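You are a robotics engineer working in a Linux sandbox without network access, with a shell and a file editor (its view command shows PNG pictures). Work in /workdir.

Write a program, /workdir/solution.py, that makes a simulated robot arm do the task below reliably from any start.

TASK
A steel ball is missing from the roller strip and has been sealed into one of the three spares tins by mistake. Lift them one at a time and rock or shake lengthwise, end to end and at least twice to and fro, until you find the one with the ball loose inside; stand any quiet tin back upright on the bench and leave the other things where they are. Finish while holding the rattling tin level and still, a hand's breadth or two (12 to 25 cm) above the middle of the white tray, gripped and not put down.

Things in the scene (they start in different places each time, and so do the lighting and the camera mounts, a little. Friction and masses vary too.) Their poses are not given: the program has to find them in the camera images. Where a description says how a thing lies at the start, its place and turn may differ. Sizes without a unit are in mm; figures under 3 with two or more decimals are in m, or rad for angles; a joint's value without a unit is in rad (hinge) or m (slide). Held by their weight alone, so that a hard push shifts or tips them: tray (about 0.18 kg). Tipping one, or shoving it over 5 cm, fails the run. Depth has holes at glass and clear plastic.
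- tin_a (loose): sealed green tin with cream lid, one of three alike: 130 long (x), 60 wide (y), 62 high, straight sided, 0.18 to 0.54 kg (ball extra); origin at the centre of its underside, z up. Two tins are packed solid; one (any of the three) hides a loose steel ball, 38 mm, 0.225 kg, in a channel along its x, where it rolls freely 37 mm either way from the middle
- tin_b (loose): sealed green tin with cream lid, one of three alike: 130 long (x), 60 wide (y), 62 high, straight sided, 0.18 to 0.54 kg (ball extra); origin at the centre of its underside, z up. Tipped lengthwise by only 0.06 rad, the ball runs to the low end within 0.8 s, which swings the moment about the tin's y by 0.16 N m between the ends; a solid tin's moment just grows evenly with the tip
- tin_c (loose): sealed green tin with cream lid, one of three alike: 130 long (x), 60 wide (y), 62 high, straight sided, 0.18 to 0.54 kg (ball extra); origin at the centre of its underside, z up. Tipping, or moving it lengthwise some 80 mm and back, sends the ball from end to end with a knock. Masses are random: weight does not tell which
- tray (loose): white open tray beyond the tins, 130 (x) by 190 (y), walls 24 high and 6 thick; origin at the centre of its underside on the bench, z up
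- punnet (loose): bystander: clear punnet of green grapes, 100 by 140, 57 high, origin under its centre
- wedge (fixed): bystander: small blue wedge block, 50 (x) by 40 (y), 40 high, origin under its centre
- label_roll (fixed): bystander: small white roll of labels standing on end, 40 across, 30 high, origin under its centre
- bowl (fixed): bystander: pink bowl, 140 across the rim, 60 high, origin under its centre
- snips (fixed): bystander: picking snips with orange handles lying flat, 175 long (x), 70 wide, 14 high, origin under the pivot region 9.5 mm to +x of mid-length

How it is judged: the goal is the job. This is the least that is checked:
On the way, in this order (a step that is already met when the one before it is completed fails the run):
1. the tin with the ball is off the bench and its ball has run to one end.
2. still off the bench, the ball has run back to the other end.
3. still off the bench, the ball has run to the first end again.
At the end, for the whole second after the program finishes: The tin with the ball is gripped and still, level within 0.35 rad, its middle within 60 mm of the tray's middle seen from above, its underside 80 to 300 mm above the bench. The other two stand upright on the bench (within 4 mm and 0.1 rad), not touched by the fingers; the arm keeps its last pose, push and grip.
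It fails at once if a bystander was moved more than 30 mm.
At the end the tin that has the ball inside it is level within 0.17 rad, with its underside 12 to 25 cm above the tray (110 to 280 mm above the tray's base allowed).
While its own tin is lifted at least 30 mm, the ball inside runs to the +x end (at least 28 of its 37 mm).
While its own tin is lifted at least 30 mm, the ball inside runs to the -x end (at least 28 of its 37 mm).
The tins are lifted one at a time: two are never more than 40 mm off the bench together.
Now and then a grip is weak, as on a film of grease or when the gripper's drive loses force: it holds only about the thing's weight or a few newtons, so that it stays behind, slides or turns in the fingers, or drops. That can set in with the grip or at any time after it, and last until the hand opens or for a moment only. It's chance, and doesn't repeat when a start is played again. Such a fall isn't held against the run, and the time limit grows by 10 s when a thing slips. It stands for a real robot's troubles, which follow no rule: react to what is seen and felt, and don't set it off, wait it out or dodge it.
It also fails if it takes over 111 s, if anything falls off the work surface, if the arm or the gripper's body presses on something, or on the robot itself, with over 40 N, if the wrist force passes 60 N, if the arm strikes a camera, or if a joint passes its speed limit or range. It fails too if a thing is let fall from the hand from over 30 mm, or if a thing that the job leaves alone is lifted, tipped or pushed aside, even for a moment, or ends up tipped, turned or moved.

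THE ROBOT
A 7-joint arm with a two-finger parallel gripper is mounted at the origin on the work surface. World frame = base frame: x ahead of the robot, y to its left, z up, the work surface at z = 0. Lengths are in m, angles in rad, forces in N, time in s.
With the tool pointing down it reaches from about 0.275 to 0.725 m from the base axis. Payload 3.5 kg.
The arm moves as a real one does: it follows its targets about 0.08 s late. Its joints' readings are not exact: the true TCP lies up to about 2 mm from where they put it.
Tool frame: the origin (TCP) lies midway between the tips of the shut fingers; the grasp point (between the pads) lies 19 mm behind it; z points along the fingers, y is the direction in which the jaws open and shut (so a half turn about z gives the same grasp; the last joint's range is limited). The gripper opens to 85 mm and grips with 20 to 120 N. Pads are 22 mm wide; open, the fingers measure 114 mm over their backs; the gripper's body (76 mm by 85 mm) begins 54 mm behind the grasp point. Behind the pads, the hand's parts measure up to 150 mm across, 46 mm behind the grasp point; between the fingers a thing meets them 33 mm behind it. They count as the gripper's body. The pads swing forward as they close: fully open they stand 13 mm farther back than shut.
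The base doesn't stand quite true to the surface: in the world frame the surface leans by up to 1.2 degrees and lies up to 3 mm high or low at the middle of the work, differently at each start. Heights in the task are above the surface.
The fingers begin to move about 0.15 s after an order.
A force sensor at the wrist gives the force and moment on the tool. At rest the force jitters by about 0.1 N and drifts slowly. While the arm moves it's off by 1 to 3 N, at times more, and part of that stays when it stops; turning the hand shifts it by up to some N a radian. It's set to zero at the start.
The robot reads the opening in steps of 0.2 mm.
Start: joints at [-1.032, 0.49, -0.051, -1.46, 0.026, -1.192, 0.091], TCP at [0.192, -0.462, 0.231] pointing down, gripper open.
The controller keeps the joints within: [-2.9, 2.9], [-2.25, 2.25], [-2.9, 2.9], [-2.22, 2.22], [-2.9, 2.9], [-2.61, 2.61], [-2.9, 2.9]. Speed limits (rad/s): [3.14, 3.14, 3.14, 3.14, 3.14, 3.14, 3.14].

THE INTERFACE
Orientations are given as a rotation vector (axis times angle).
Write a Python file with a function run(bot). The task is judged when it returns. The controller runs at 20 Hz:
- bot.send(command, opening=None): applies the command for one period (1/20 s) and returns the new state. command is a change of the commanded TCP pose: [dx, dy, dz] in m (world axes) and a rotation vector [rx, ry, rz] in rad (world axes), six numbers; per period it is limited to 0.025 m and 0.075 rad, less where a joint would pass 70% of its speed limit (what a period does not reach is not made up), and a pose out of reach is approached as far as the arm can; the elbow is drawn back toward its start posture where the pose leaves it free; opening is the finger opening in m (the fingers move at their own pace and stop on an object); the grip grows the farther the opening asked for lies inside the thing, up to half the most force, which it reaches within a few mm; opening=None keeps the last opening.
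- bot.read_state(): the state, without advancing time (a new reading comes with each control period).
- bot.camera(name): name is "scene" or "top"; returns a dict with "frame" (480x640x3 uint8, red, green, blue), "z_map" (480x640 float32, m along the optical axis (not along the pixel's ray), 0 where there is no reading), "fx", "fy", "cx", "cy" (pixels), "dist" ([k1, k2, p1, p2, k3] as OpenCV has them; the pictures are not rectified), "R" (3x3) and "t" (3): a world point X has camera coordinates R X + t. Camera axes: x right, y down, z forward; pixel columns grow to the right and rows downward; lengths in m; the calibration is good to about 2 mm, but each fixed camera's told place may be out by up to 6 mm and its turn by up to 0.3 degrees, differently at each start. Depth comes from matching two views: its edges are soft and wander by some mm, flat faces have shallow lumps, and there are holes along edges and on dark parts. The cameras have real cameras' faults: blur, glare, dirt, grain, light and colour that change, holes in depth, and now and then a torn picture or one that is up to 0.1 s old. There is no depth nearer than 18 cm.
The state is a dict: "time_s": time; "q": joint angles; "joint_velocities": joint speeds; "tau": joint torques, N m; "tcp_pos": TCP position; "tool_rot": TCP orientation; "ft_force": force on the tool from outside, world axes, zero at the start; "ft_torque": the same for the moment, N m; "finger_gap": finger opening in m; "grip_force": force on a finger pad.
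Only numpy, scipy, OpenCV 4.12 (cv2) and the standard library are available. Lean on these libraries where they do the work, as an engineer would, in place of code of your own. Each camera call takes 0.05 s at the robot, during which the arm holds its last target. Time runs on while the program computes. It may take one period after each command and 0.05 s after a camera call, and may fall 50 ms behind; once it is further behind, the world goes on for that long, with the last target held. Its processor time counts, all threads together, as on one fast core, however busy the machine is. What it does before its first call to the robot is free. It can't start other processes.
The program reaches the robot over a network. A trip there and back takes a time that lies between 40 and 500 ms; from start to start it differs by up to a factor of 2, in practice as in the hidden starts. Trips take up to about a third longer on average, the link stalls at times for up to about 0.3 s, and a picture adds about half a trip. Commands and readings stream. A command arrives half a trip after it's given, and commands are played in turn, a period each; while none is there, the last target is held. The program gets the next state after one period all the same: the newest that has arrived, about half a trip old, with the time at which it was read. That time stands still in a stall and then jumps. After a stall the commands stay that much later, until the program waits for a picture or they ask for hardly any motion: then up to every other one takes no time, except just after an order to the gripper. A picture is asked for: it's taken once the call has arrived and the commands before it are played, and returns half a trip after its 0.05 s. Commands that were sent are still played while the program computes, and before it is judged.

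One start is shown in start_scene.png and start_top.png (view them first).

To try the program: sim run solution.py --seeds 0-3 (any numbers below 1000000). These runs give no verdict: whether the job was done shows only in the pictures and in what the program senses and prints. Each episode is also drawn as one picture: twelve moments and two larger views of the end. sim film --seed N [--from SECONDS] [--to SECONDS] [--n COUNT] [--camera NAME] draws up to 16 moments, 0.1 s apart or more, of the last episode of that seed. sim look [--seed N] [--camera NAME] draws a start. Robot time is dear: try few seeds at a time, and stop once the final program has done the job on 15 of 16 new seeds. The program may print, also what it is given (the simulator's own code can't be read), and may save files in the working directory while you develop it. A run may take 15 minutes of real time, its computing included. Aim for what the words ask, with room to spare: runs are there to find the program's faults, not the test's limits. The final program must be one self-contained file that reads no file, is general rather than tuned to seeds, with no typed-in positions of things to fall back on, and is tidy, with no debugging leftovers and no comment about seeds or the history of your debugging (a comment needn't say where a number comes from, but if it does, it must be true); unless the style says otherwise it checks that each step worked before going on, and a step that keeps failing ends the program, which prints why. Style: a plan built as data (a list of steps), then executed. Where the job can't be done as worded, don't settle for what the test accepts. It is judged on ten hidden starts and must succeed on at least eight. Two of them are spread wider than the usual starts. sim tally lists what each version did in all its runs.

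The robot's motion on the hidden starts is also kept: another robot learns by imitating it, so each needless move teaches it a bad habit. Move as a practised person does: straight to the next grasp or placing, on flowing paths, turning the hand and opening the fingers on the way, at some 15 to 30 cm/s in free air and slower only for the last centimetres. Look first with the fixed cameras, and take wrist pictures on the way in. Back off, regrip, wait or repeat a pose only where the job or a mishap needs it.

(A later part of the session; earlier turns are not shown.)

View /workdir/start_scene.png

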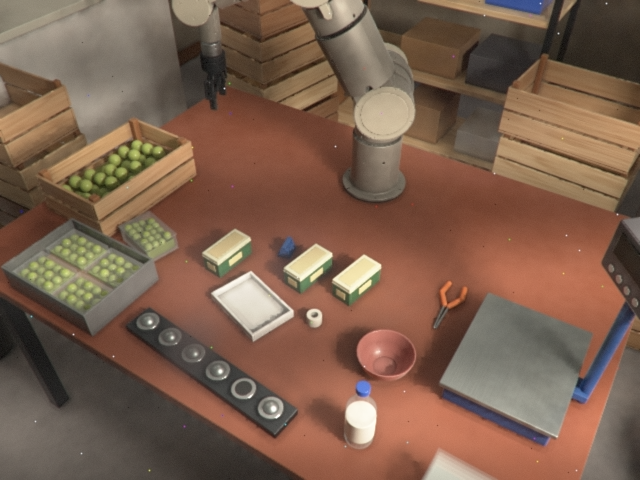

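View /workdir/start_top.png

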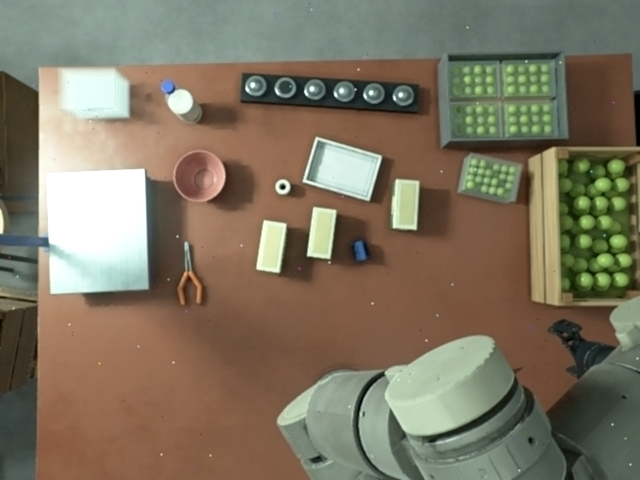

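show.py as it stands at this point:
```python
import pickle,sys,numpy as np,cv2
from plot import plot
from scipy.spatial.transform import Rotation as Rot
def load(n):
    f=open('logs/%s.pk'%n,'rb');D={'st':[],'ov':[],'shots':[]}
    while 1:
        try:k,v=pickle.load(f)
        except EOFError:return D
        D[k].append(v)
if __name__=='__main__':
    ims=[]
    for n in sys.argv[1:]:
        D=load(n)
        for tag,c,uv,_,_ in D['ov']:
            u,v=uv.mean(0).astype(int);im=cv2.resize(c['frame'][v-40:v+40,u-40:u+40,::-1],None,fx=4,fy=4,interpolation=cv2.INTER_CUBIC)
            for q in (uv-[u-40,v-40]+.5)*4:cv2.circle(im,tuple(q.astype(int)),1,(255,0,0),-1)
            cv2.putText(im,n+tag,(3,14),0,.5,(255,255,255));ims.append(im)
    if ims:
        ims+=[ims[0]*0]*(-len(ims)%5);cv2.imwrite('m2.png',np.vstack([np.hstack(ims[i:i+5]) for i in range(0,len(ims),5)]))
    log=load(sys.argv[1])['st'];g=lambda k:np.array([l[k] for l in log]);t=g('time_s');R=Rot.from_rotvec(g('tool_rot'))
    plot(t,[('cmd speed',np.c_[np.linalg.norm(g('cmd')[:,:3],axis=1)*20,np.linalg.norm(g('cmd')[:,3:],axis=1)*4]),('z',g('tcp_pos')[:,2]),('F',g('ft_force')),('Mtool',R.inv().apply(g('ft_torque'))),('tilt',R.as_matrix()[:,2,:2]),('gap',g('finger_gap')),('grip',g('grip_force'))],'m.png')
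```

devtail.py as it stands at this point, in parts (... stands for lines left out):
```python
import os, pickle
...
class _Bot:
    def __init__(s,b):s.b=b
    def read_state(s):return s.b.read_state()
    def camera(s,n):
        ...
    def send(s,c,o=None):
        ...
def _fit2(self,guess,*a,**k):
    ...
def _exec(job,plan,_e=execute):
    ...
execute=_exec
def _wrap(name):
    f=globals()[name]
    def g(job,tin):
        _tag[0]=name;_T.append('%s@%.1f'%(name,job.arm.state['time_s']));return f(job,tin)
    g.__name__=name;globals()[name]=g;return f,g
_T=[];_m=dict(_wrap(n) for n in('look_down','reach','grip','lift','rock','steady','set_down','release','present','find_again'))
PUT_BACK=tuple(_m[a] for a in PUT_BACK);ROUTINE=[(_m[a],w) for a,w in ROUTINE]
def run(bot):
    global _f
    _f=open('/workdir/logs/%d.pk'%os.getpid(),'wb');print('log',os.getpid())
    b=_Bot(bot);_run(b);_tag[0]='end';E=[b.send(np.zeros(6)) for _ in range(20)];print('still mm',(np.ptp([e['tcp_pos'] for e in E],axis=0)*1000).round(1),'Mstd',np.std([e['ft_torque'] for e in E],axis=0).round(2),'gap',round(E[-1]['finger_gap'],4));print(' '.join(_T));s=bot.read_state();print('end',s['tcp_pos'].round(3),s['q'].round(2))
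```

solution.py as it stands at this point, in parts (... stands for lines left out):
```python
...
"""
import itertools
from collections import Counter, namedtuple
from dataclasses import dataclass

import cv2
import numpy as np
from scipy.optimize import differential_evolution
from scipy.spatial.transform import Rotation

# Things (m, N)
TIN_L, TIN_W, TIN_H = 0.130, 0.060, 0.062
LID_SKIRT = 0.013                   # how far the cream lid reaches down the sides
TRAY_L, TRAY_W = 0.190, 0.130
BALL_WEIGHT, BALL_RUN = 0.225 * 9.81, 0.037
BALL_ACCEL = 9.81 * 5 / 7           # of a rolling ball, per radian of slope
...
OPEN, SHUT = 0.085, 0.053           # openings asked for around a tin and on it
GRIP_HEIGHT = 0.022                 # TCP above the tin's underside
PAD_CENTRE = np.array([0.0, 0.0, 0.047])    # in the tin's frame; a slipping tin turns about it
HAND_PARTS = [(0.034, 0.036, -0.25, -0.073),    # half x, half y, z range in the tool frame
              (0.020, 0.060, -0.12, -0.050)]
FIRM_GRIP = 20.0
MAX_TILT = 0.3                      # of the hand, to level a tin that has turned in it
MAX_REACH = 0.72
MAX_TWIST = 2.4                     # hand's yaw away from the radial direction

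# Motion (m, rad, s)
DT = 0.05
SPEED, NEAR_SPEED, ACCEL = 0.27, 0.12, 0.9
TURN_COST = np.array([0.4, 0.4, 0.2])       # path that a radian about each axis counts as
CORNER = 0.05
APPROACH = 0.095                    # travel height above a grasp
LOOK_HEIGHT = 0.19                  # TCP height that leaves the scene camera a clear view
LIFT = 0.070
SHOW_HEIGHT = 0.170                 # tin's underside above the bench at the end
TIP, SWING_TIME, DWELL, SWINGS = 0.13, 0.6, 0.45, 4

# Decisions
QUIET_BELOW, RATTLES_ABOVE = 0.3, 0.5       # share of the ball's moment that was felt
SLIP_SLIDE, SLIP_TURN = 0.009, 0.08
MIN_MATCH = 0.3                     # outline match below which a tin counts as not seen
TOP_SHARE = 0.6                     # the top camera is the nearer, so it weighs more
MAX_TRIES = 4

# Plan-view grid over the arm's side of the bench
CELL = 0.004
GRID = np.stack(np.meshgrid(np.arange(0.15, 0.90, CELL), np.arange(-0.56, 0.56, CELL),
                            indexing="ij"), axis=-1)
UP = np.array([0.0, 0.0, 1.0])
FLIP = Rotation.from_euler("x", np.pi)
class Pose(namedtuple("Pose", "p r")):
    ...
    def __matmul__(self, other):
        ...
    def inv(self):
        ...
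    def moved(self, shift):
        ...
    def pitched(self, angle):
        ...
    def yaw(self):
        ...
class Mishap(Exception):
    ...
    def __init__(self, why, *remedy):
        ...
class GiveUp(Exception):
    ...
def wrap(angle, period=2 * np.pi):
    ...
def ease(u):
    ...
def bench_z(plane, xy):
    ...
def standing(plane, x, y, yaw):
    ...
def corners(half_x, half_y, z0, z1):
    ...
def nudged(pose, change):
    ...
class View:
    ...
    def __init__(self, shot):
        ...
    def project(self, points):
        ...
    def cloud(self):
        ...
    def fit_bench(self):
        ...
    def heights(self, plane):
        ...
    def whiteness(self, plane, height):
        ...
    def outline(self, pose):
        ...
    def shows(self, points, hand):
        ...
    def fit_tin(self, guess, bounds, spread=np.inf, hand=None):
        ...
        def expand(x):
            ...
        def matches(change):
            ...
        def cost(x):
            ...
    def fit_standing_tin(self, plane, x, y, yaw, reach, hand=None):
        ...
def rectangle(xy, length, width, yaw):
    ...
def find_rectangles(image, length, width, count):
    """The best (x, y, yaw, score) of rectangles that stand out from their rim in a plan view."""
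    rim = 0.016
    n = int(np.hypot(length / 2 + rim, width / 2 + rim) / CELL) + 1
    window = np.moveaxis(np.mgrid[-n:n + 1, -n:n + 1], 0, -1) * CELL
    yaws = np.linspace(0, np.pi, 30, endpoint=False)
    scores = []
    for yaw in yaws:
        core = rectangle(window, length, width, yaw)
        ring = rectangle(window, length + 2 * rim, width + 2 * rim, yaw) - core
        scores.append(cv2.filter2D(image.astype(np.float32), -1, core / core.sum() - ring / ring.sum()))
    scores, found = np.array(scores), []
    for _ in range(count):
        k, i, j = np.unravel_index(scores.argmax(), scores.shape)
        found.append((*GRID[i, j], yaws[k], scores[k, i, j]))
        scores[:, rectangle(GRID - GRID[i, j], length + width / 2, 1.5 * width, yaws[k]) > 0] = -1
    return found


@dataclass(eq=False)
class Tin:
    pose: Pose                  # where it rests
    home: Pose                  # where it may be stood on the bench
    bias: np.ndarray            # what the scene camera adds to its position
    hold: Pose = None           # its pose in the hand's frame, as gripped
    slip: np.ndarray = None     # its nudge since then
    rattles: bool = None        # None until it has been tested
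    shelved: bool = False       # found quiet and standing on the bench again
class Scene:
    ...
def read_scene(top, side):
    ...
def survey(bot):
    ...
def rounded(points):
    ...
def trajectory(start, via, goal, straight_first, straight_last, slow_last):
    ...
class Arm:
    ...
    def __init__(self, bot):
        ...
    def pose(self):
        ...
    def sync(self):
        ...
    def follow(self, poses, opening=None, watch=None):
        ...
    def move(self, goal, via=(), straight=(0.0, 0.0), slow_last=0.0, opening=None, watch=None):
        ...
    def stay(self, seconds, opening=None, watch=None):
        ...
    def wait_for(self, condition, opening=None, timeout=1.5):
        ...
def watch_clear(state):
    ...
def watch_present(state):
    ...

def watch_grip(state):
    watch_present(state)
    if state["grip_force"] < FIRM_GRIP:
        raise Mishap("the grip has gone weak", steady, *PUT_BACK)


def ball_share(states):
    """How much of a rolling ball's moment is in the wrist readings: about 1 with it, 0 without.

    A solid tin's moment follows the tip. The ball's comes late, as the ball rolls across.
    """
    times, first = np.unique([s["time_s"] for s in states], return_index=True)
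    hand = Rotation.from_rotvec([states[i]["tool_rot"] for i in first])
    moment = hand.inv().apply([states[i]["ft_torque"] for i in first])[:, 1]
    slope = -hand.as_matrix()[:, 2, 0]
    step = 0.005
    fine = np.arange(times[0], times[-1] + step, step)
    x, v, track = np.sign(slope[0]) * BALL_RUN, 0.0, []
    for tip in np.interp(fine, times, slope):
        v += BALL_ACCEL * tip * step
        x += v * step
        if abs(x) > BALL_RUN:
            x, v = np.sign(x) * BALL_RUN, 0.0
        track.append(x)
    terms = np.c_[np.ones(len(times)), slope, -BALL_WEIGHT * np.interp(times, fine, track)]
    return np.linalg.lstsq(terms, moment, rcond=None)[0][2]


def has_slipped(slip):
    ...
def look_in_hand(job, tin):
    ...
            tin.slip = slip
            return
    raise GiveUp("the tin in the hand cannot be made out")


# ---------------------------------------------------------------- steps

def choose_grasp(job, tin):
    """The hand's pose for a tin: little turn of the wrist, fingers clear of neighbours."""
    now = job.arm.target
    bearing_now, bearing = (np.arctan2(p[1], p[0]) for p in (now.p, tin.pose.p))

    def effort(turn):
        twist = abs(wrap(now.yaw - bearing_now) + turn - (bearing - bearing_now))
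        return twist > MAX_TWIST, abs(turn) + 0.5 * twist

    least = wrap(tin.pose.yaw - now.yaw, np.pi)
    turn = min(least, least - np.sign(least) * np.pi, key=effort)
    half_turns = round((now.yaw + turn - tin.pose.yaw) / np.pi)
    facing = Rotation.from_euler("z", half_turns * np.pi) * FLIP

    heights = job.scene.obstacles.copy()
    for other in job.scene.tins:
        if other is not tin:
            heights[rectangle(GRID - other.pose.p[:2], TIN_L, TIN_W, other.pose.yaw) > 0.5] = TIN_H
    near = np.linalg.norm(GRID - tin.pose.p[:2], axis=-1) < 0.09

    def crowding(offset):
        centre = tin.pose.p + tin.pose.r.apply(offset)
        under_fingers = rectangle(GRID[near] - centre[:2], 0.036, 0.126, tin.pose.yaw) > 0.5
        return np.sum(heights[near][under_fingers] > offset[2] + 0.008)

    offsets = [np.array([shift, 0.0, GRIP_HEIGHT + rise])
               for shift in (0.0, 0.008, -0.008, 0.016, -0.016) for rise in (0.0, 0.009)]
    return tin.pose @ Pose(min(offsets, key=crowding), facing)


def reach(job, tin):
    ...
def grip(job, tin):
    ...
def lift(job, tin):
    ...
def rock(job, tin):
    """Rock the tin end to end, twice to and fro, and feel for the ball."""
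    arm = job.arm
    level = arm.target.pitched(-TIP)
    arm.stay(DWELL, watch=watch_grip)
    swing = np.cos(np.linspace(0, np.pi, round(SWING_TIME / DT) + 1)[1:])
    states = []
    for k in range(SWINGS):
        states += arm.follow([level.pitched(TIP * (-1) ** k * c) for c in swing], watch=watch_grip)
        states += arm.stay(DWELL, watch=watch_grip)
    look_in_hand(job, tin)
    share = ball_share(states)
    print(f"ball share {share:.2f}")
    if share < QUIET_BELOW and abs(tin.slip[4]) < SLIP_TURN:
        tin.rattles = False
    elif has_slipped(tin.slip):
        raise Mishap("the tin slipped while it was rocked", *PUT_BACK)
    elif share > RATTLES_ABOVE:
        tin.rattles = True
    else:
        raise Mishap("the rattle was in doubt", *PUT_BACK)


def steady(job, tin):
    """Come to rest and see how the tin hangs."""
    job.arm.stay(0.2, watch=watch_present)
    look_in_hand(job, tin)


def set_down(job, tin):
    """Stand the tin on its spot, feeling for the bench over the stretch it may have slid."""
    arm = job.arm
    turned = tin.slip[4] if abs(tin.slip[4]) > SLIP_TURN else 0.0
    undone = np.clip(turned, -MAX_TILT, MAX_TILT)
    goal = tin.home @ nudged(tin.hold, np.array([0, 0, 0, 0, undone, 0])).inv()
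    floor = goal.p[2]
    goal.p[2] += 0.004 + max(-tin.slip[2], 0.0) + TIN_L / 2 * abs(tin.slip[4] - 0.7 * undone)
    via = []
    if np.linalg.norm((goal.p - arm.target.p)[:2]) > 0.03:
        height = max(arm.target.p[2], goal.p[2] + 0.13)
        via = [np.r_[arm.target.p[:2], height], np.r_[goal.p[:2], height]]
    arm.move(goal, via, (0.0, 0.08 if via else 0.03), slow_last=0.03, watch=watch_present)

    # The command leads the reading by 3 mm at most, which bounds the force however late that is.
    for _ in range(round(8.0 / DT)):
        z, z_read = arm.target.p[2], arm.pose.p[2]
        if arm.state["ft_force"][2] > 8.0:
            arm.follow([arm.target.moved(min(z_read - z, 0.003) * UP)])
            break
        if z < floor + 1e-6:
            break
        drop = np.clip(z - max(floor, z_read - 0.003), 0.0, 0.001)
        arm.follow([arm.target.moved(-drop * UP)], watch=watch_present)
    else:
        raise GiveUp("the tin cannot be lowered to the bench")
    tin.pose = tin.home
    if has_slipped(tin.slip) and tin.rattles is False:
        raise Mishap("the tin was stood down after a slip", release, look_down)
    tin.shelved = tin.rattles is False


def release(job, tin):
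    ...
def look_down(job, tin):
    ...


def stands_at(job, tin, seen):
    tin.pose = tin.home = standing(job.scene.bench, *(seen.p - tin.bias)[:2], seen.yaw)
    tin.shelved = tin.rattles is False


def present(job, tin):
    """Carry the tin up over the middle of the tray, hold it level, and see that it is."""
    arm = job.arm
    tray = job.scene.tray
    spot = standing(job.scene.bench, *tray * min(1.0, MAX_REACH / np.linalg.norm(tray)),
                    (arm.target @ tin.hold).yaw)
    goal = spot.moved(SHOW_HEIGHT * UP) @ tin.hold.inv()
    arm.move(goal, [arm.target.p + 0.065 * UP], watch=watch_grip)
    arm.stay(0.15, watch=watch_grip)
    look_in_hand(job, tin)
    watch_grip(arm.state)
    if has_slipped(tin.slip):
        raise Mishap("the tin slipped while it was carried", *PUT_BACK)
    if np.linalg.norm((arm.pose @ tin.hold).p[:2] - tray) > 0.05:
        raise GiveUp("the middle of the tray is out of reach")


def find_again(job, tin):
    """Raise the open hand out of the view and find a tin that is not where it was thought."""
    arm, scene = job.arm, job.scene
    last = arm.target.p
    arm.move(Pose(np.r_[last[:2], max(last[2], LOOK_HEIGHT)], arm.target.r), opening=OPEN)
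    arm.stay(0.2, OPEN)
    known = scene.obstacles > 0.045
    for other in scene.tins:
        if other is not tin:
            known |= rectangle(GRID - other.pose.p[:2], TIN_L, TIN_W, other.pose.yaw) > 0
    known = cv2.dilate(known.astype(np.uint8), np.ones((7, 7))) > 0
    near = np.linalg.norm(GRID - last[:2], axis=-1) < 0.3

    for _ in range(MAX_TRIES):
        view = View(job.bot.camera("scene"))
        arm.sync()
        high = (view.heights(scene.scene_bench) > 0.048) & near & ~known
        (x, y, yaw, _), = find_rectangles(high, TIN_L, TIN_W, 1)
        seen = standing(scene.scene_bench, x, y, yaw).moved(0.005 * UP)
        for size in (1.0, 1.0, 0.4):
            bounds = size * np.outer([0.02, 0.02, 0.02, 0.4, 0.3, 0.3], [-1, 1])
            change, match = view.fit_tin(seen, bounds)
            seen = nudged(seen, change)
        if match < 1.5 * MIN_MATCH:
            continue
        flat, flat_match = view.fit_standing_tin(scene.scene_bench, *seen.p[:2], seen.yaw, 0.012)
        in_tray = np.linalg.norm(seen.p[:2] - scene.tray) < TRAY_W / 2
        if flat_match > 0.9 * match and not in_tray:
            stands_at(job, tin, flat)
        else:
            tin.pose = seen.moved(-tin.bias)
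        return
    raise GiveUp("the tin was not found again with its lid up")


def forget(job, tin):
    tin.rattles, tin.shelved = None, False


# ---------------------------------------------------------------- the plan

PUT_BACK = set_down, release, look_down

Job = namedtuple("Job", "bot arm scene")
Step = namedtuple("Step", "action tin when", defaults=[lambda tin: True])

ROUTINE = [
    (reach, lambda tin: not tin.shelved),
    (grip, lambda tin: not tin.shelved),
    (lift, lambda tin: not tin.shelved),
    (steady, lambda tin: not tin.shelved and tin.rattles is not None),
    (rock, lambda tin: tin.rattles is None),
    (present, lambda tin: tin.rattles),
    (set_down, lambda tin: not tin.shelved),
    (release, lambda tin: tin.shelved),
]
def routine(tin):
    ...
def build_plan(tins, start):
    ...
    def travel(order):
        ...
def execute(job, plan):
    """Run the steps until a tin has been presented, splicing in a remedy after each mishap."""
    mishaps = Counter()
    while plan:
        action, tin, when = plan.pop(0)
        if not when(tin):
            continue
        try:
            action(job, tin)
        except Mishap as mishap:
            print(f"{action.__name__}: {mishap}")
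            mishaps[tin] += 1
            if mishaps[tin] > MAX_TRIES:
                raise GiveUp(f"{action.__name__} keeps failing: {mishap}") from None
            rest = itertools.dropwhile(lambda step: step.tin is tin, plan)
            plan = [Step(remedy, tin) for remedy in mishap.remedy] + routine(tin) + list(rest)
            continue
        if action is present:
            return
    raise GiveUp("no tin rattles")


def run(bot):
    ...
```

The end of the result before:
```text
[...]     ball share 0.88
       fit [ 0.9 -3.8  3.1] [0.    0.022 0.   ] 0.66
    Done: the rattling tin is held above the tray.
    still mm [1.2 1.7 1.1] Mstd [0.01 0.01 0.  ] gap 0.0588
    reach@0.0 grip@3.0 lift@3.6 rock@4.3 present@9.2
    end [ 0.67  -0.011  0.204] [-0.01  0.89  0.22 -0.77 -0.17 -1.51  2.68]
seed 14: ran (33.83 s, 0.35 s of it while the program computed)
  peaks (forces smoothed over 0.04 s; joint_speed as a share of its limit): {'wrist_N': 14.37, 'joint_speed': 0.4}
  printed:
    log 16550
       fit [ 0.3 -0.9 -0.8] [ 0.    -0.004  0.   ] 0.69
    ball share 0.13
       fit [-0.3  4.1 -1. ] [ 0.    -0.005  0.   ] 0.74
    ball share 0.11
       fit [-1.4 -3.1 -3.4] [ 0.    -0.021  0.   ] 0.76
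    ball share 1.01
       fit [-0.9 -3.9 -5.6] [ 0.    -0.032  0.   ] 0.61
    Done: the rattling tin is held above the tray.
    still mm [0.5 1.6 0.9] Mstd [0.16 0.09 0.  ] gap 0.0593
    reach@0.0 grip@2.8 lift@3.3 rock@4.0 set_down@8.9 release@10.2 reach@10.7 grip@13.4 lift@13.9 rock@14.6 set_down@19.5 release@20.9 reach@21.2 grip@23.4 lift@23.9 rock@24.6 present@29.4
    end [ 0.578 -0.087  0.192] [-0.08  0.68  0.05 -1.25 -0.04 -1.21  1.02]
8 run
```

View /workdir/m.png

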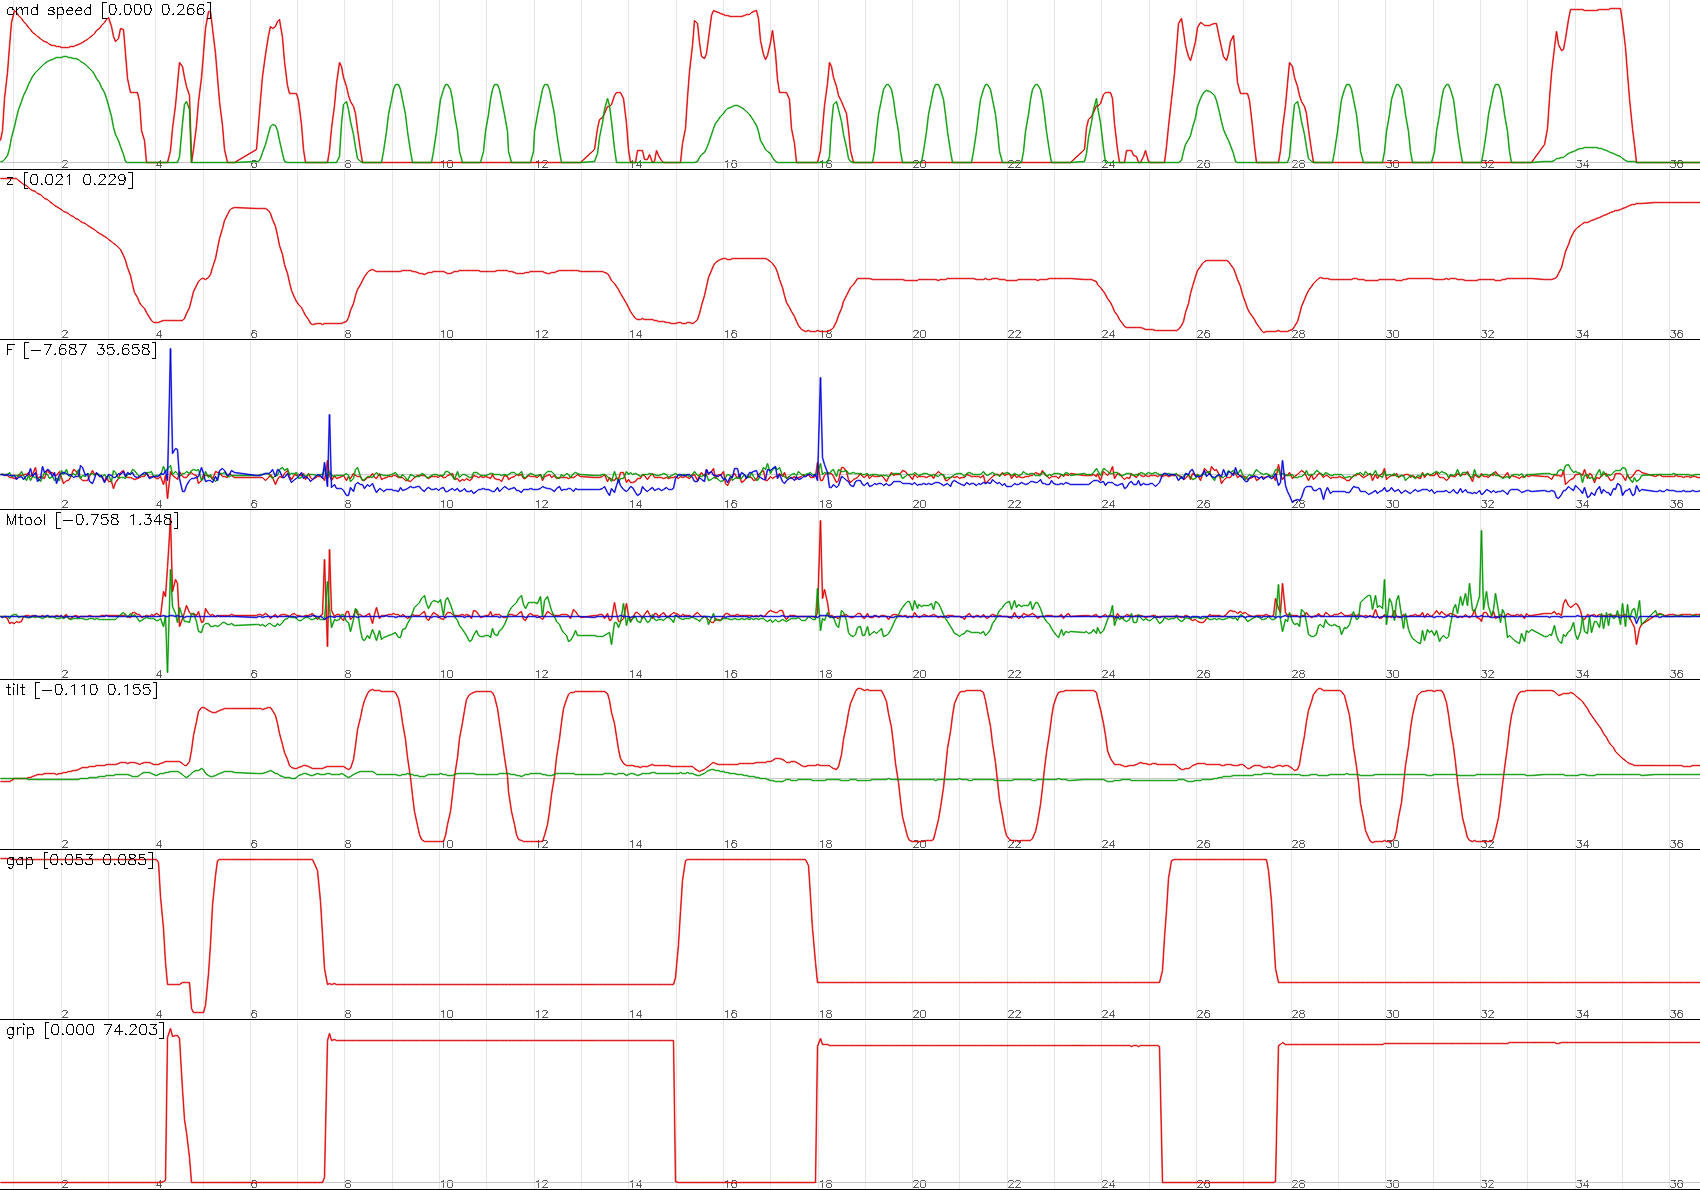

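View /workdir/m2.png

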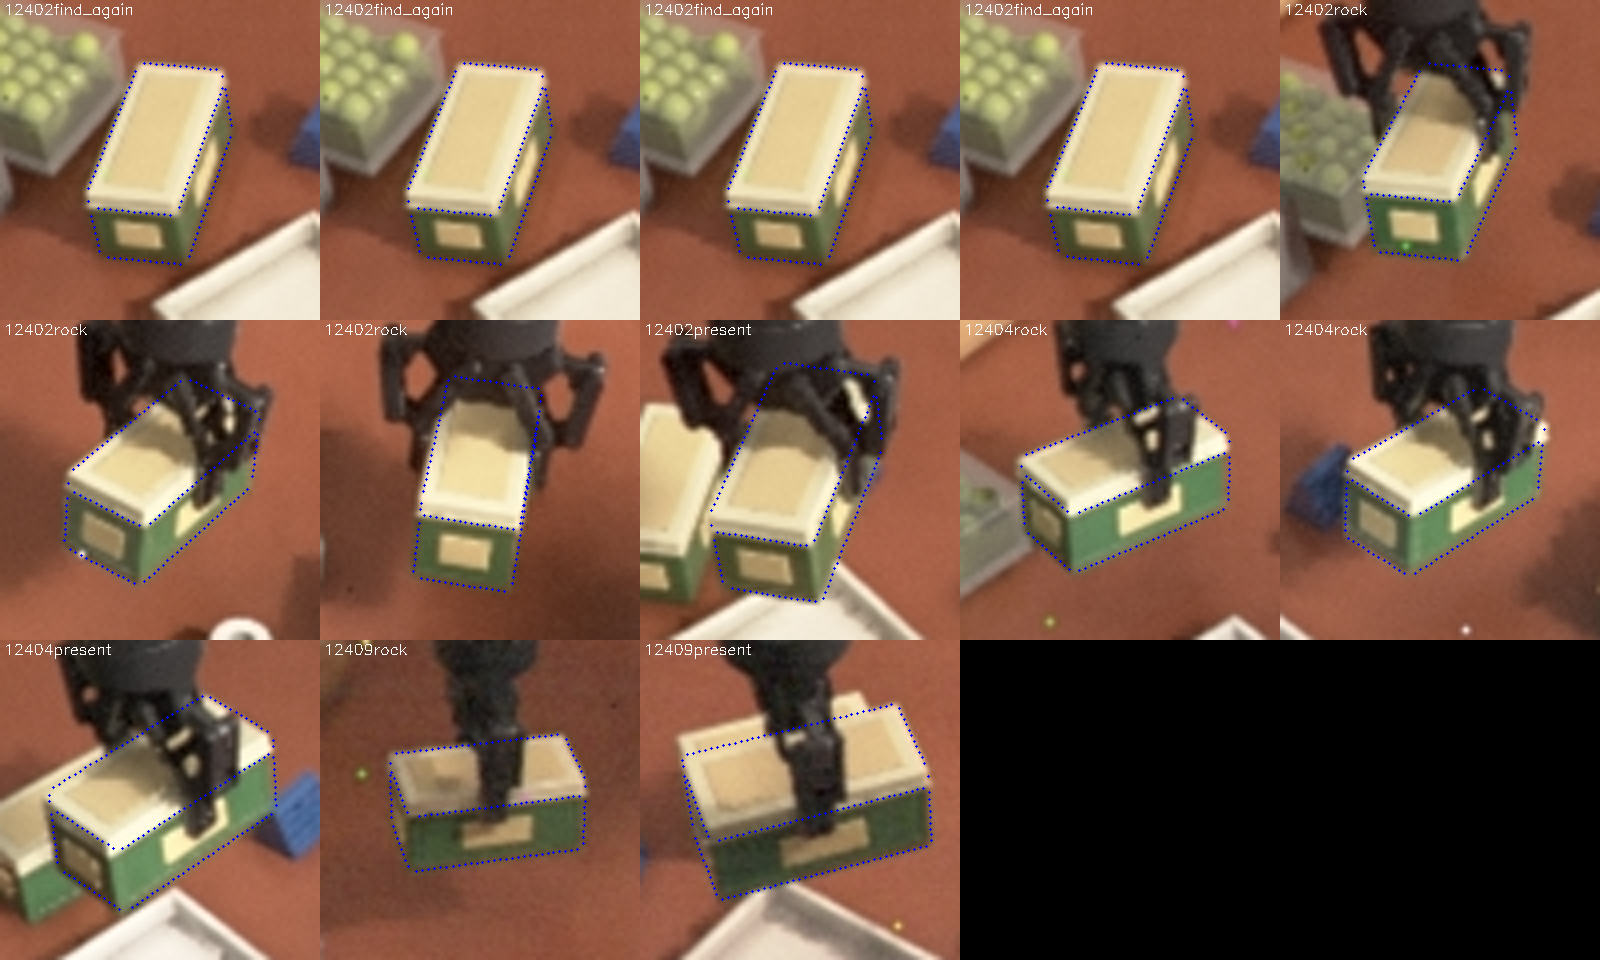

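```bash
cd /workdir; cat > a7.py <<'E'
from show import *
import solution as S,glob,os
from scipy.optimize import least_squares
for n in(12404,15582):
    L=load(n)['st'];v=np.array([abs(l['joint_velocities']).max() for l in L]);l=L[v.argmax()];print(l['tag'],l['time_s'],l['q'].round(2),l['joint_velocities'].round(1))
ol=np.linalg.lstsq;out=[]
def ls(A,b,rcond):
    c=ol(A,b,rcond=None);r=[least_squares(lambda x:A@x-b,c[0],loss=k,f_scale=.04).x[2] for k in('soft_l1','cauchy')];out.append([c[0][2]]+r);return c
np.linalg.lstsq=ls
for f in sorted(glob.glob('logs/*.pk')):
    L=load(f[5:-3])['st'];cur=[]
    for l in L+[{'tag':''}]:
        if l['tag']=='rock':cur.append(l)
        elif cur:
            if len(cur)>90:S.ball_share(cur[9:])
            cur=[]
o=np.array(out);print(o[o[:,0]<.25].min(0),o[o[:,0]<.25].max(0));print(o[o[:,0]>.25].round(2))
rows=[]
for n in(15578,16550,16180):
    L=load(n)['st'][-45:];P=np.array([l['tcp_pos'] for l in L]);rows+=[('dp',np.clip(P-P[-1],-.004,.004)),('M',[l['ft_torque'] for l in L])];print(np.round([l['time_s'] for l in L[-22:-18]],2))
plot(np.arange(45)*.05,rows,'m.png',W=1000,Hh=150)
E
python3 a7.py
```

View /workdir/m.png

```text
present 20.3667 [ 0.06  0.73  0.01 -1.19 -0.01 -1.22  0.21] [-0.4  0.5  0.4  1.2 -0.3 -0.8 -0. ]
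present 21.25 [ 0.03  0.92  0.19 -0.78 -0.16 -1.45  0.51] [-0.1  0.7  0.7  1.8 -0.6 -1.2  0.1]
[0.01349309 0.02075064 0.01893657] [0.12826473 0.17688276 0.21370382]
[[0.72 1.03 1.18]
 [1.16 1.13 1.34]
 [0.75 1.02 1.09]
 [0.86 0.87 0.88]
 [0.89 0.98 1.  ]
 [0.64 0.88 0.94]
 [0.73 0.91 0.93]
 [0.68 1.03 1.16]
 [0.75 0.99 1.01]
 [1.56 1.19 1.18]
 [0.88 1.02 1.04]
 [1.01 1.17 1.35]
 [1.06 1.16 1.27]
 [0.77 0.89 0.99]
 [0.71 0.9  0.92]
 [0.97 1.15 1.42]
 [0.69 0.78 1.03]
 [0.85 0.93 1.11]
 [1.08 1.17 1.21]
 [0.32 0.5  0.57]]
[11.02 11.07 11.37 11.37]
[31.09 31.14 31.45 31.5 ]
[11.29 11.34 11.68 11.73]
```

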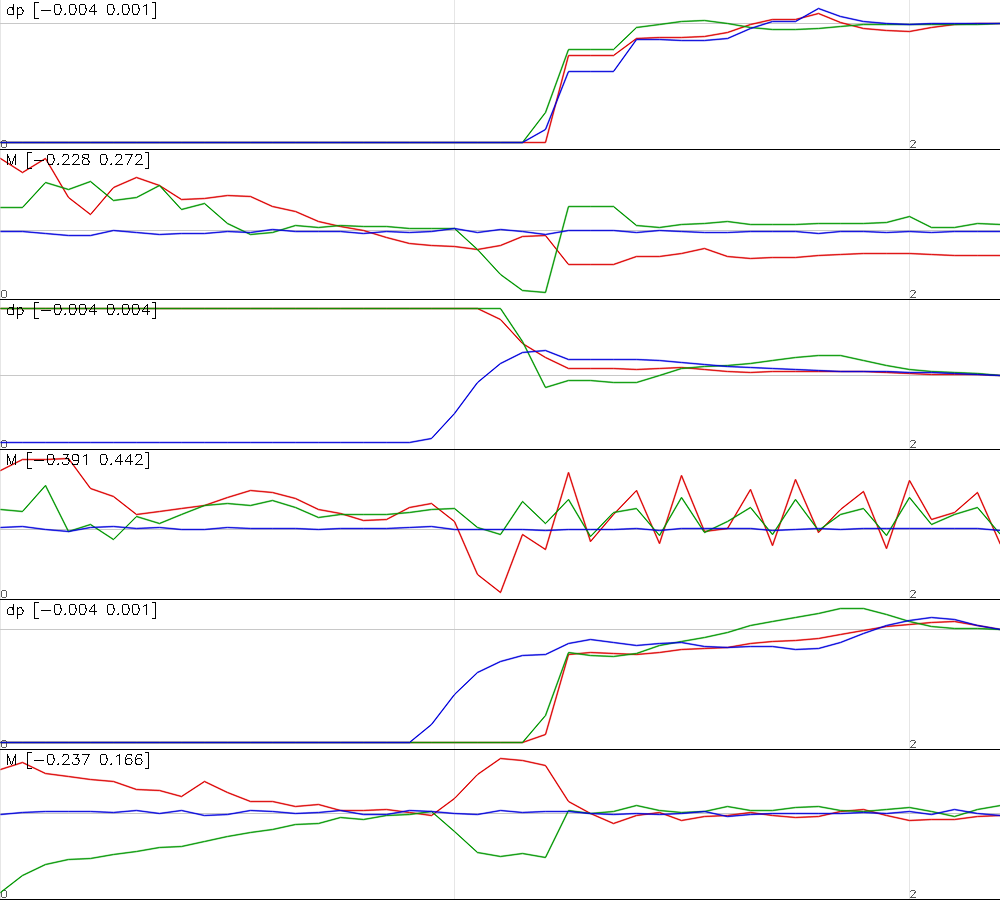

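```bash
cd /workdir; cat > a8.py <<'E'
from show import *
L=load(16550)['st'][-235:];g=lambda k:np.array([l[k] for l in L]);R=Rot.from_rotvec(g('tool_rot'));M=R.inv().apply(g('ft_torque'));F=R.inv().apply(g('ft_force'))
plot(g('time_s'),[('My',M[:,1]),('F',F),('tilt',R.as_matrix()[:,2,0]),('qd',g('joint_velocities')[:,3:].clip(-.05,.05)),('grip',g('grip_force').clip(63,70)),('gap',g('finger_gap').clip(.058,.06))],'m.png')
print(np.c_[M[-20:,1],F[-20:],g('joint_velocities')[-20:,4:],g('grip_force')[-20:]].round(3))
import glob
for f in sorted(glob.glob('logs/*.pk')):
    L=load(f[5:-3])['st'];L=[l for l in L if l['tag']=='present']
    if L:
        M=Rot.from_rotvec([l['tool_rot'] for l in L]).inv().apply([l['ft_torque'] for l in L])[:,1];print(f,np.median(abs(np.diff(M,2))).round(3),np.median([l['ft_force'][2] for l in L]).round(1))
E
python3 a8.py
```

View /workdir/m.png

```text
[[-3.9600e-01  1.4600e-01 -2.5200e-01  6.4560e+00  3.1000e-02 -1.7000e-02
  -1.4000e-02  6.8156e+01]
 [ 9.2000e-02 -4.8600e-01  3.0500e-01  3.7170e+00 -2.5000e-02  1.5000e-02
   1.3000e-02  6.8169e+01]
 [-1.3100e-01  8.0800e-01  4.0100e-01  6.5880e+00  2.0000e-03 -2.0000e-03
  -7.0000e-03  6.8196e+01]
 [-2.7200e-01 -4.6000e-01 -1.1700e-01  5.2590e+00  9.0000e-03 -2.0000e-02
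  -2.0000e-03  6.8143e+01]
 [ 9.7000e-02 -2.2400e-01  3.9800e-01  4.6370e+00 -2.4000e-02  1.5000e-02
   9.0000e-03  6.8188e+01]
 [-3.8700e-01  1.1100e-01 -6.5600e-01  6.5490e+00  2.7000e-02 -1.6000e-02
  -1.3000e-02  6.8172e+01]
 [ 2.3000e-02 -3.2800e-01 -4.7000e-02  4.0480e+00 -1.8000e-02  1.1000e-02
   1.2000e-02  6.8167e+01]
 [-3.0000e-02  4.6100e-01  5.2400e-01  6.4660e+00 -1.1000e-02  5.0000e-03
  -0.0000e+00  6.8207e+01]
 [-2.8300e-01 -7.6600e-01 -2.9700e-01  5.4820e+00  1.6000e-02 -8.0000e-03
  -2.0000e-03  6.8142e+01]
 [ 1.0400e-01  1.2500e-01  2.8800e-01  4.9980e+00 -2.6000e-02  1.6000e-02
   9.0000e-03  6.8186e+01]
 [-3.5800e-01  3.9600e-01 -1.5200e-01  6.7350e+00  2.6000e-02 -1.6000e-02
  -6.0000e-03  6.8174e+01]
 [ 2.4000e-02 -5.6500e-01 -1.1000e-02  4.3020e+00 -1.8000e-02  1.1000e-02
   1.7000e-02  6.8168e+01]
 [-1.5200e-01  3.8200e-01  9.9000e-02  6.9580e+00 -1.1000e-02 -2.0000e-03
  -3.0000e-03  6.8198e+01]
 [-2.6700e-01 -4.3300e-01 -1.3000e-01  4.8760e+00  5.0000e-03 -8.0000e-03
   2.0000e-03  6.8141e+01]
 [ 1.2600e-01  1.2400e-01  4.7500e-01  4.7300e+00 -3.4000e-02  1.5000e-02
   1.6000e-02  6.8183e+01]
 [-3.6100e-01  4.5400e-01 -5.0000e-02  6.7380e+00  2.3000e-02 -1.6000e-02
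  -1.0000e-02  6.8174e+01]
 [-6.6000e-02 -3.4400e-01  1.0700e-01  4.4020e+00 -1.3000e-02  6.0000e-03
   1.2000e-02  6.8158e+01]
 [-1.3300e-01  5.5500e-01  2.6900e-01  6.8030e+00 -3.0000e-03 -2.0000e-03
  -4.0000e-03  6.8200e+01]
 [-2.6700e-01 -5.9600e-01 -2.4600e-01  5.0480e+00  1.0000e-02 -9.0000e-03
   0.0000e+00  6.8144e+01]
 [ 9.9000e-02 -1.0000e-02  3.3300e-01  4.9220e+00 -3.0000e-02  1.5000e-02
   1.1000e-02  6.8185e+01]]
logs/12402.pk 0.207 -4.5
logs/12404.pk 0.158 -5.2
logs/12407.pk 0.176 -6.5
logs/12409.pk 0.017 -4.9
logs/15578.pk 0.025 -7.5
logs/15582.pk 0.125 -4.2
logs/15584.pk 0.025 -5.8
logs/15586.pk 0.047 -5.0
logs/15915.pk 0.037 -3.8
logs/15918.pk 0.072 -3.5
logs/16180.pk 0.027 -5.2
logs/16550.pk 0.067 -5.9
logs/8964.pk 0.154 -5.7
logs/8965.pk 0.133 -6.3
logs/8967.pk 0.165 -4.5
```

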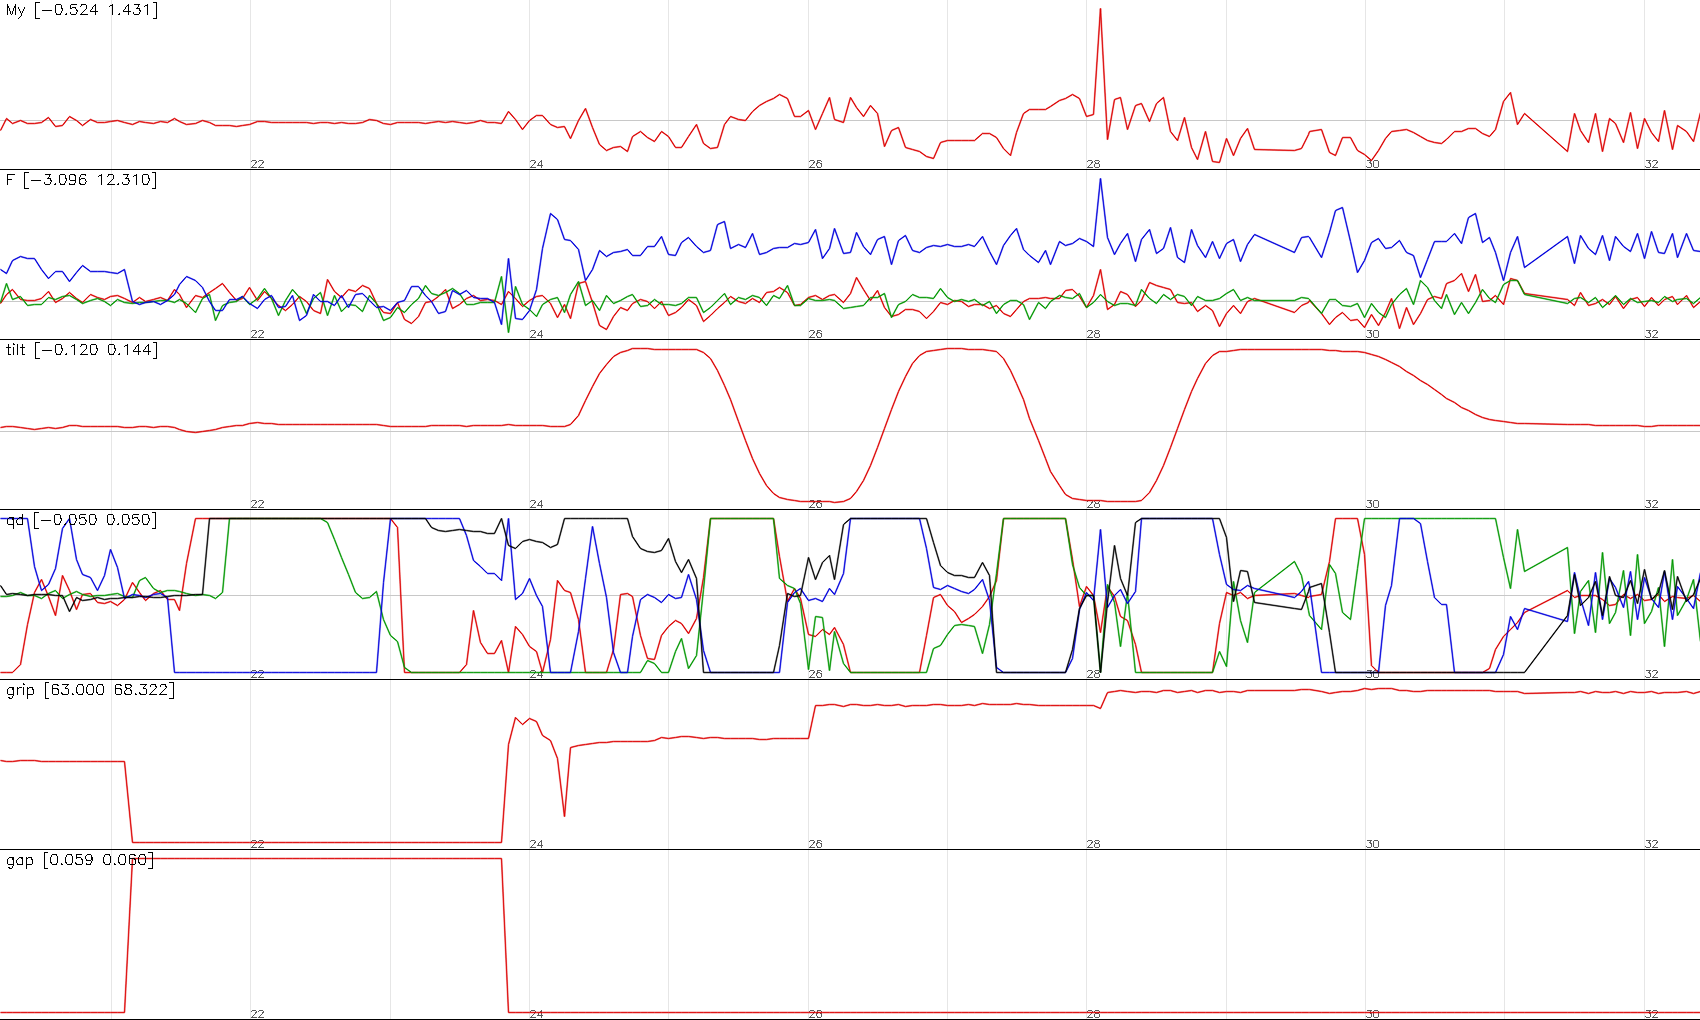

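```bash
cd /workdir; cat > a9.py <<'E'
from show import *
import glob
ims=[]
for f in sys.argv[1:] or [f[5:-3] for f in sorted(glob.glob('logs/*.pk'))]:
    L=load(f)['st']
    if not L or L[-1]['tag']!='end':continue
    L=L[-150:];R=Rot.from_rotvec([l['tool_rot'] for l in L]);M=R.inv().apply([l['ft_torque'] for l in L])[:,1];a=-R.as_matrix()[:,2,0];W=-np.median([l['ft_force'][2] for l in L])
    r=(M-(1.05+.22*W)*a).clip(-.3,.3);r[:2]=-.3,.3
    plot(np.array([l['time_s'] for l in L]),[(f+' W%.1f a%.3f'%(W,a[-1]),np.c_[r,a])],'t.png',W=850,Hh=200);ims.append(cv2.imread('t.png'))
ims+=[ims[0]*0]*(len(ims)%2);cv2.imwrite('m.png',np.vstack([np.hstack(ims[i:i+2]) for i in range(0,len(ims),2)]))
E
python3 a9.py
```

View /workdir/m.png

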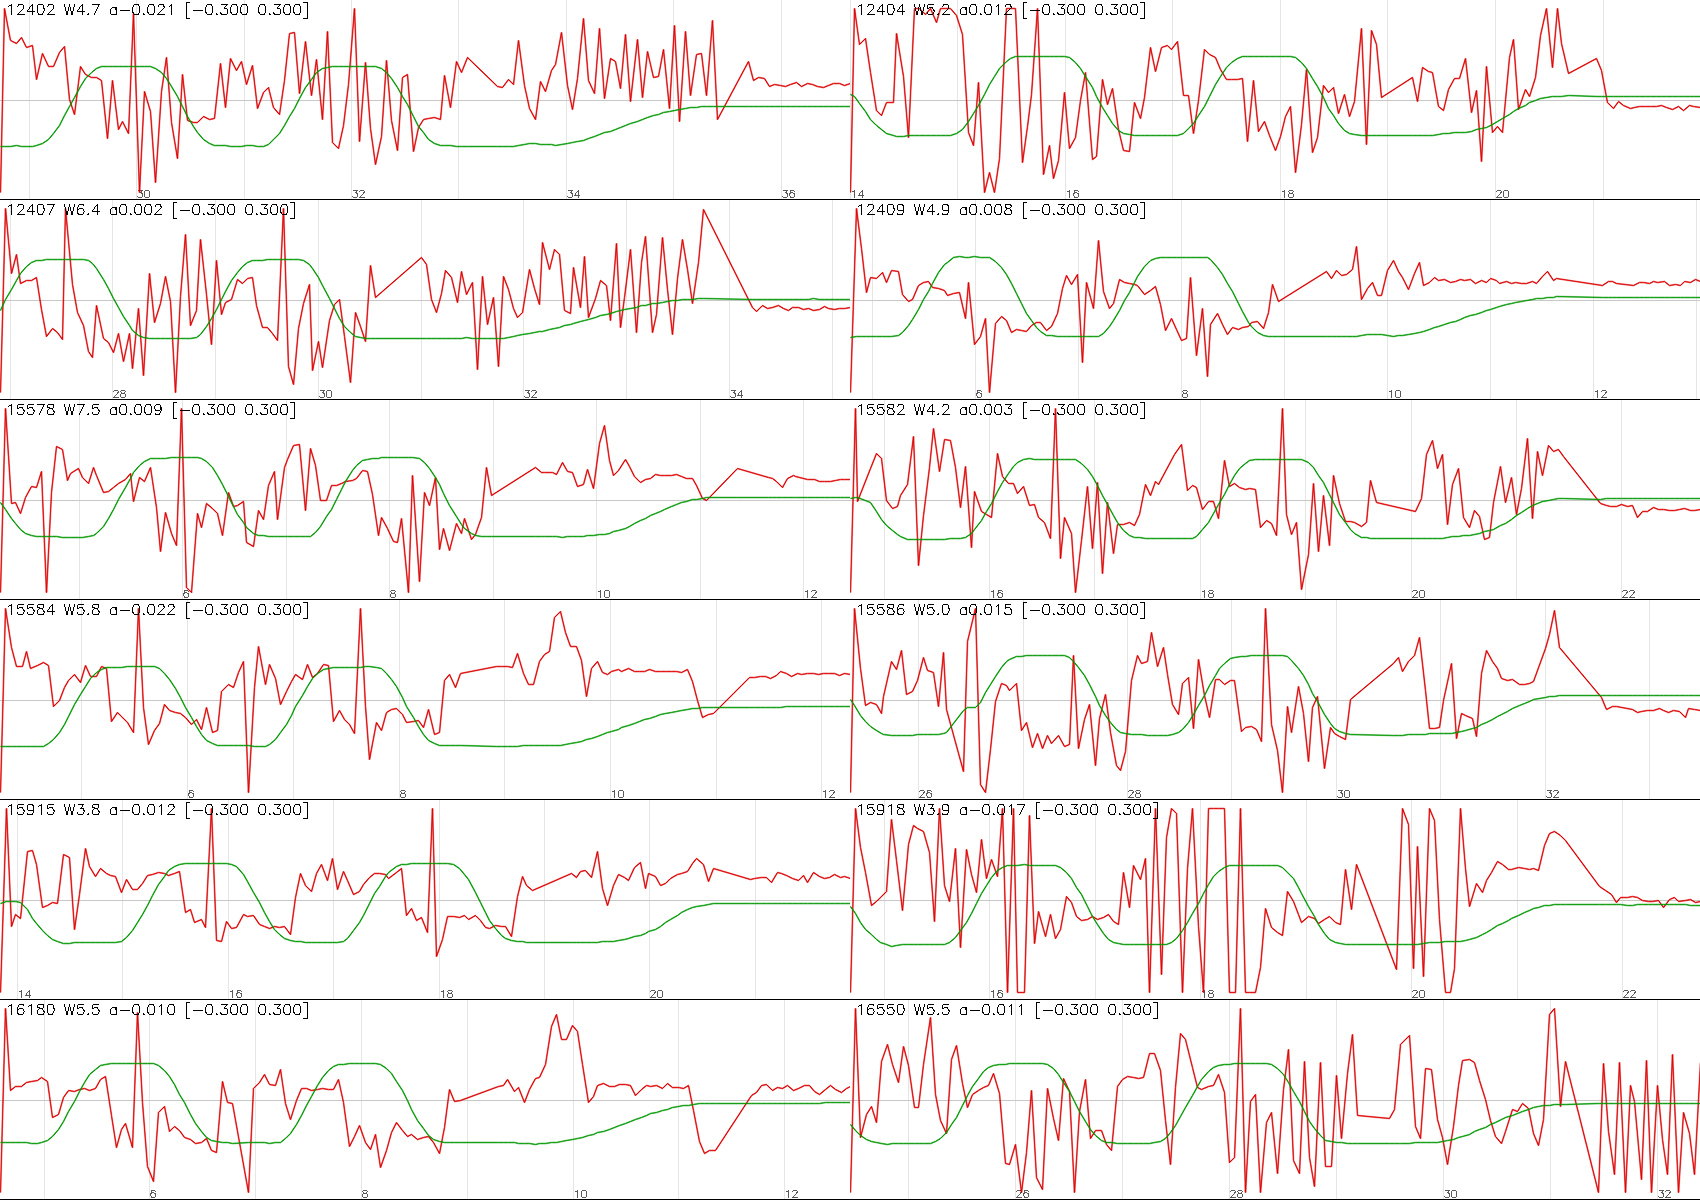

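```bash
cd /workdir; python3 - <<'E'
exec(open('ed.py').read())
rep("import differential_evolution","import differential_evolution, least_squares")
rep("0.3, 0.5       # share","0.35, 0.6      # share")
rep("MIN_MATCH = 0.3  ","MIN_MATCH = 0.25 ")
rep("match < 1.5 * MIN_MATCH","match < 1.6 * MIN_MATCH")
rep("MAX_TWIST = 2.4 ","MAX_TWIST = 2.2 ")
rep('''TOP_SHARE = 0.6 ''','''CHATTER = 0.08                      # roughness of the moment (N m) when a tin quivers in the pads
TOP_SHARE = 0.6 ''')
rep('''    rattles: bool = None        # None until it has been tested
''','''    balance: float = 0.0        # wrist moment with it held level, its ball (if any) midway
    felt: int = 0               # rockings in which the ball was felt
    rattles: bool = None        # None until it has been tested
''')
a=s.index("def ball_share");b=s.index("    step = 0.005\n")
s=s[:a]+'''def readings(states):
    """Times, lengthwise slopes of the hand, and moments about the jaw axis, without repeats."""
    times, first = np.unique([s["time_s"] for s in states], return_index=True)
    hand = Rotation.from_rotvec([states[i]["tool_rot"] for i in first])
    moment = hand.inv().apply([states[i]["ft_torque"] for i in first])[:, 1]
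    return times, -hand.as_matrix()[:, 2, 0], moment


def feel_ball(states):
    """The moment at level, and the share of a rolling ball's moment felt: 1 with it, 0 without.

    A solid tin's moment follows the tip. The ball's comes late, as the ball rolls across.
    """
    times, slope, moment = readings(states)
'''+s[b:]
rep('''    return np.linalg.lstsq(terms, moment, rcond=None)[0][2]
''','''    balance, _, share = least_squares(lambda c: terms @ c - moment, np.zeros(3), loss="soft_l1",
                                      f_scale=0.04).x
    return balance, share
''')
a=s.index("    share = ball_share(states)");b=s.index("def steady")
s=s[:a]+'''    tin.balance, share = feel_ball(states)
    print(f"rock: felt {share:.2f} of a ball's moment")
    if share < QUIET_BELOW and abs(tin.slip[4]) < SLIP_TURN:
        tin.rattles = False
        return
    slipped = has_slipped(tin.slip)
    tin.felt += share > RATTLES_ABOVE
    if share > RATTLES_ABOVE and (not slipped or tin.felt > 1):
        tin.rattles = True
    if slipped:
        raise Mishap("the tin slipped while it was rocked", *PUT_BACK)
    if not tin.rattles:
        raise Mishap("the rattle was in doubt", *PUT_BACK)


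'''+s[b:]
rep('''    goal.p[2] += 0.004 + max(-tin.slip[2], 0.0) + TIN_L / 2 * abs(tin.slip[4] - 0.7 * undone)
''','''    droop = TIN_L / 2 * max(abs(tin.slip[4] - 0.7 * undone) - 0.03, 0.0)
    goal = goal.moved((0.003 + max(-tin.slip[2], 0.0) + droop) * UP)
''')
a=s.index("def present");b=s.index("def find_again")
s=s[:a]+'''def present(job, tin):
    """Carry the tin up over the middle of the tray and level it."""
    arm, tray = job.arm, job.scene.tray
    xy = tray * min(1.0, MAX_REACH / np.linalg.norm(tray))
    twist = twist_at(arm.target, xy)
    yaw = (arm.target @ tin.hold).yaw + np.clip(twist, -MAX_TWIST, MAX_TWIST) - twist
    spot = Pose(np.r_[xy, bench_z(job.scene.bench, xy) + SHOW_HEIGHT], Rotation.from_euler("z", yaw))
    arm.move(spot @ tin.hold.inv(), [arm.target.p + 0.065 * UP], (0.04, 0.0), watch=watch_grip)


def hold_still(job, tin):
    """Check that the tin is level, still and over the tray.

    A ball that rests at one end can keep the tin quivering; a slight tip rolls it to the middle.
    """
    arm = job.arm
    for _ in range(MAX_TRIES):
        steady(job, tin)
        if has_slipped(tin.slip):
            raise Mishap("the tin slipped while it was carried", *PUT_BACK)
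        if np.linalg.norm((arm.pose @ tin.hold).p[:2] - job.scene.tray) > 0.05:
            raise GiveUp("the middle of the tray is out of reach")
        _, _, moment = readings(arm.stay(0.55, watch=watch_grip))
        if len(moment) > 4 and np.median(abs(np.diff(moment, 2))) < CHATTER:
            return
        level, side = arm.target, np.sign(moment.mean() - tin.balance)
        tips = -0.06 * side * np.sin(np.linspace(0, 2 * np.pi, 17)[1:])
        arm.follow([level.pitched(tip) for tip in tips], watch=watch_grip)
    raise GiveUp("the tin does not come to rest")


'''+s[b:]
a=s.index("    bearing_now, bearing =");b=s.index("        return twist > MAX")
s=s[:a]+'''
    def effort(turn):
        twist = abs(twist_at(now, tin.pose.p) + turn)
'''+s[b:]
rep('''def choose_grasp''','''def twist_at(hand, place):
    """The hand's yaw away from the radial direction, were it taken to `place` without turning."""
    bearing_now, bearing = (np.arctan2(p[1], p[0]) for p in (hand.p, place))
    return wrap(hand.yaw - bearing_now) - (bearing - bearing_now)


def choose_grasp''')
rep('''    (present, lambda tin: tin.rattles),
''','''    (present, lambda tin: tin.rattles),
    (hold_still, lambda tin: tin.rattles),
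''')
rep("action is present","action is hold_still")
rep("until a tin has been presented","until a tin is held above the tray")
save()
E
python3 -c "
from scipy.spatial.transform import Rotation as R
import numpy as np
print(-(R.from_euler('x',np.pi)*R.from_euler('y',.1)).as_matrix()[2,0])"
sed -i "s/for n in('look_down',/for n in('hold_still','look_down',/" devtail.py
```

```text
-0.09983341664682815
```

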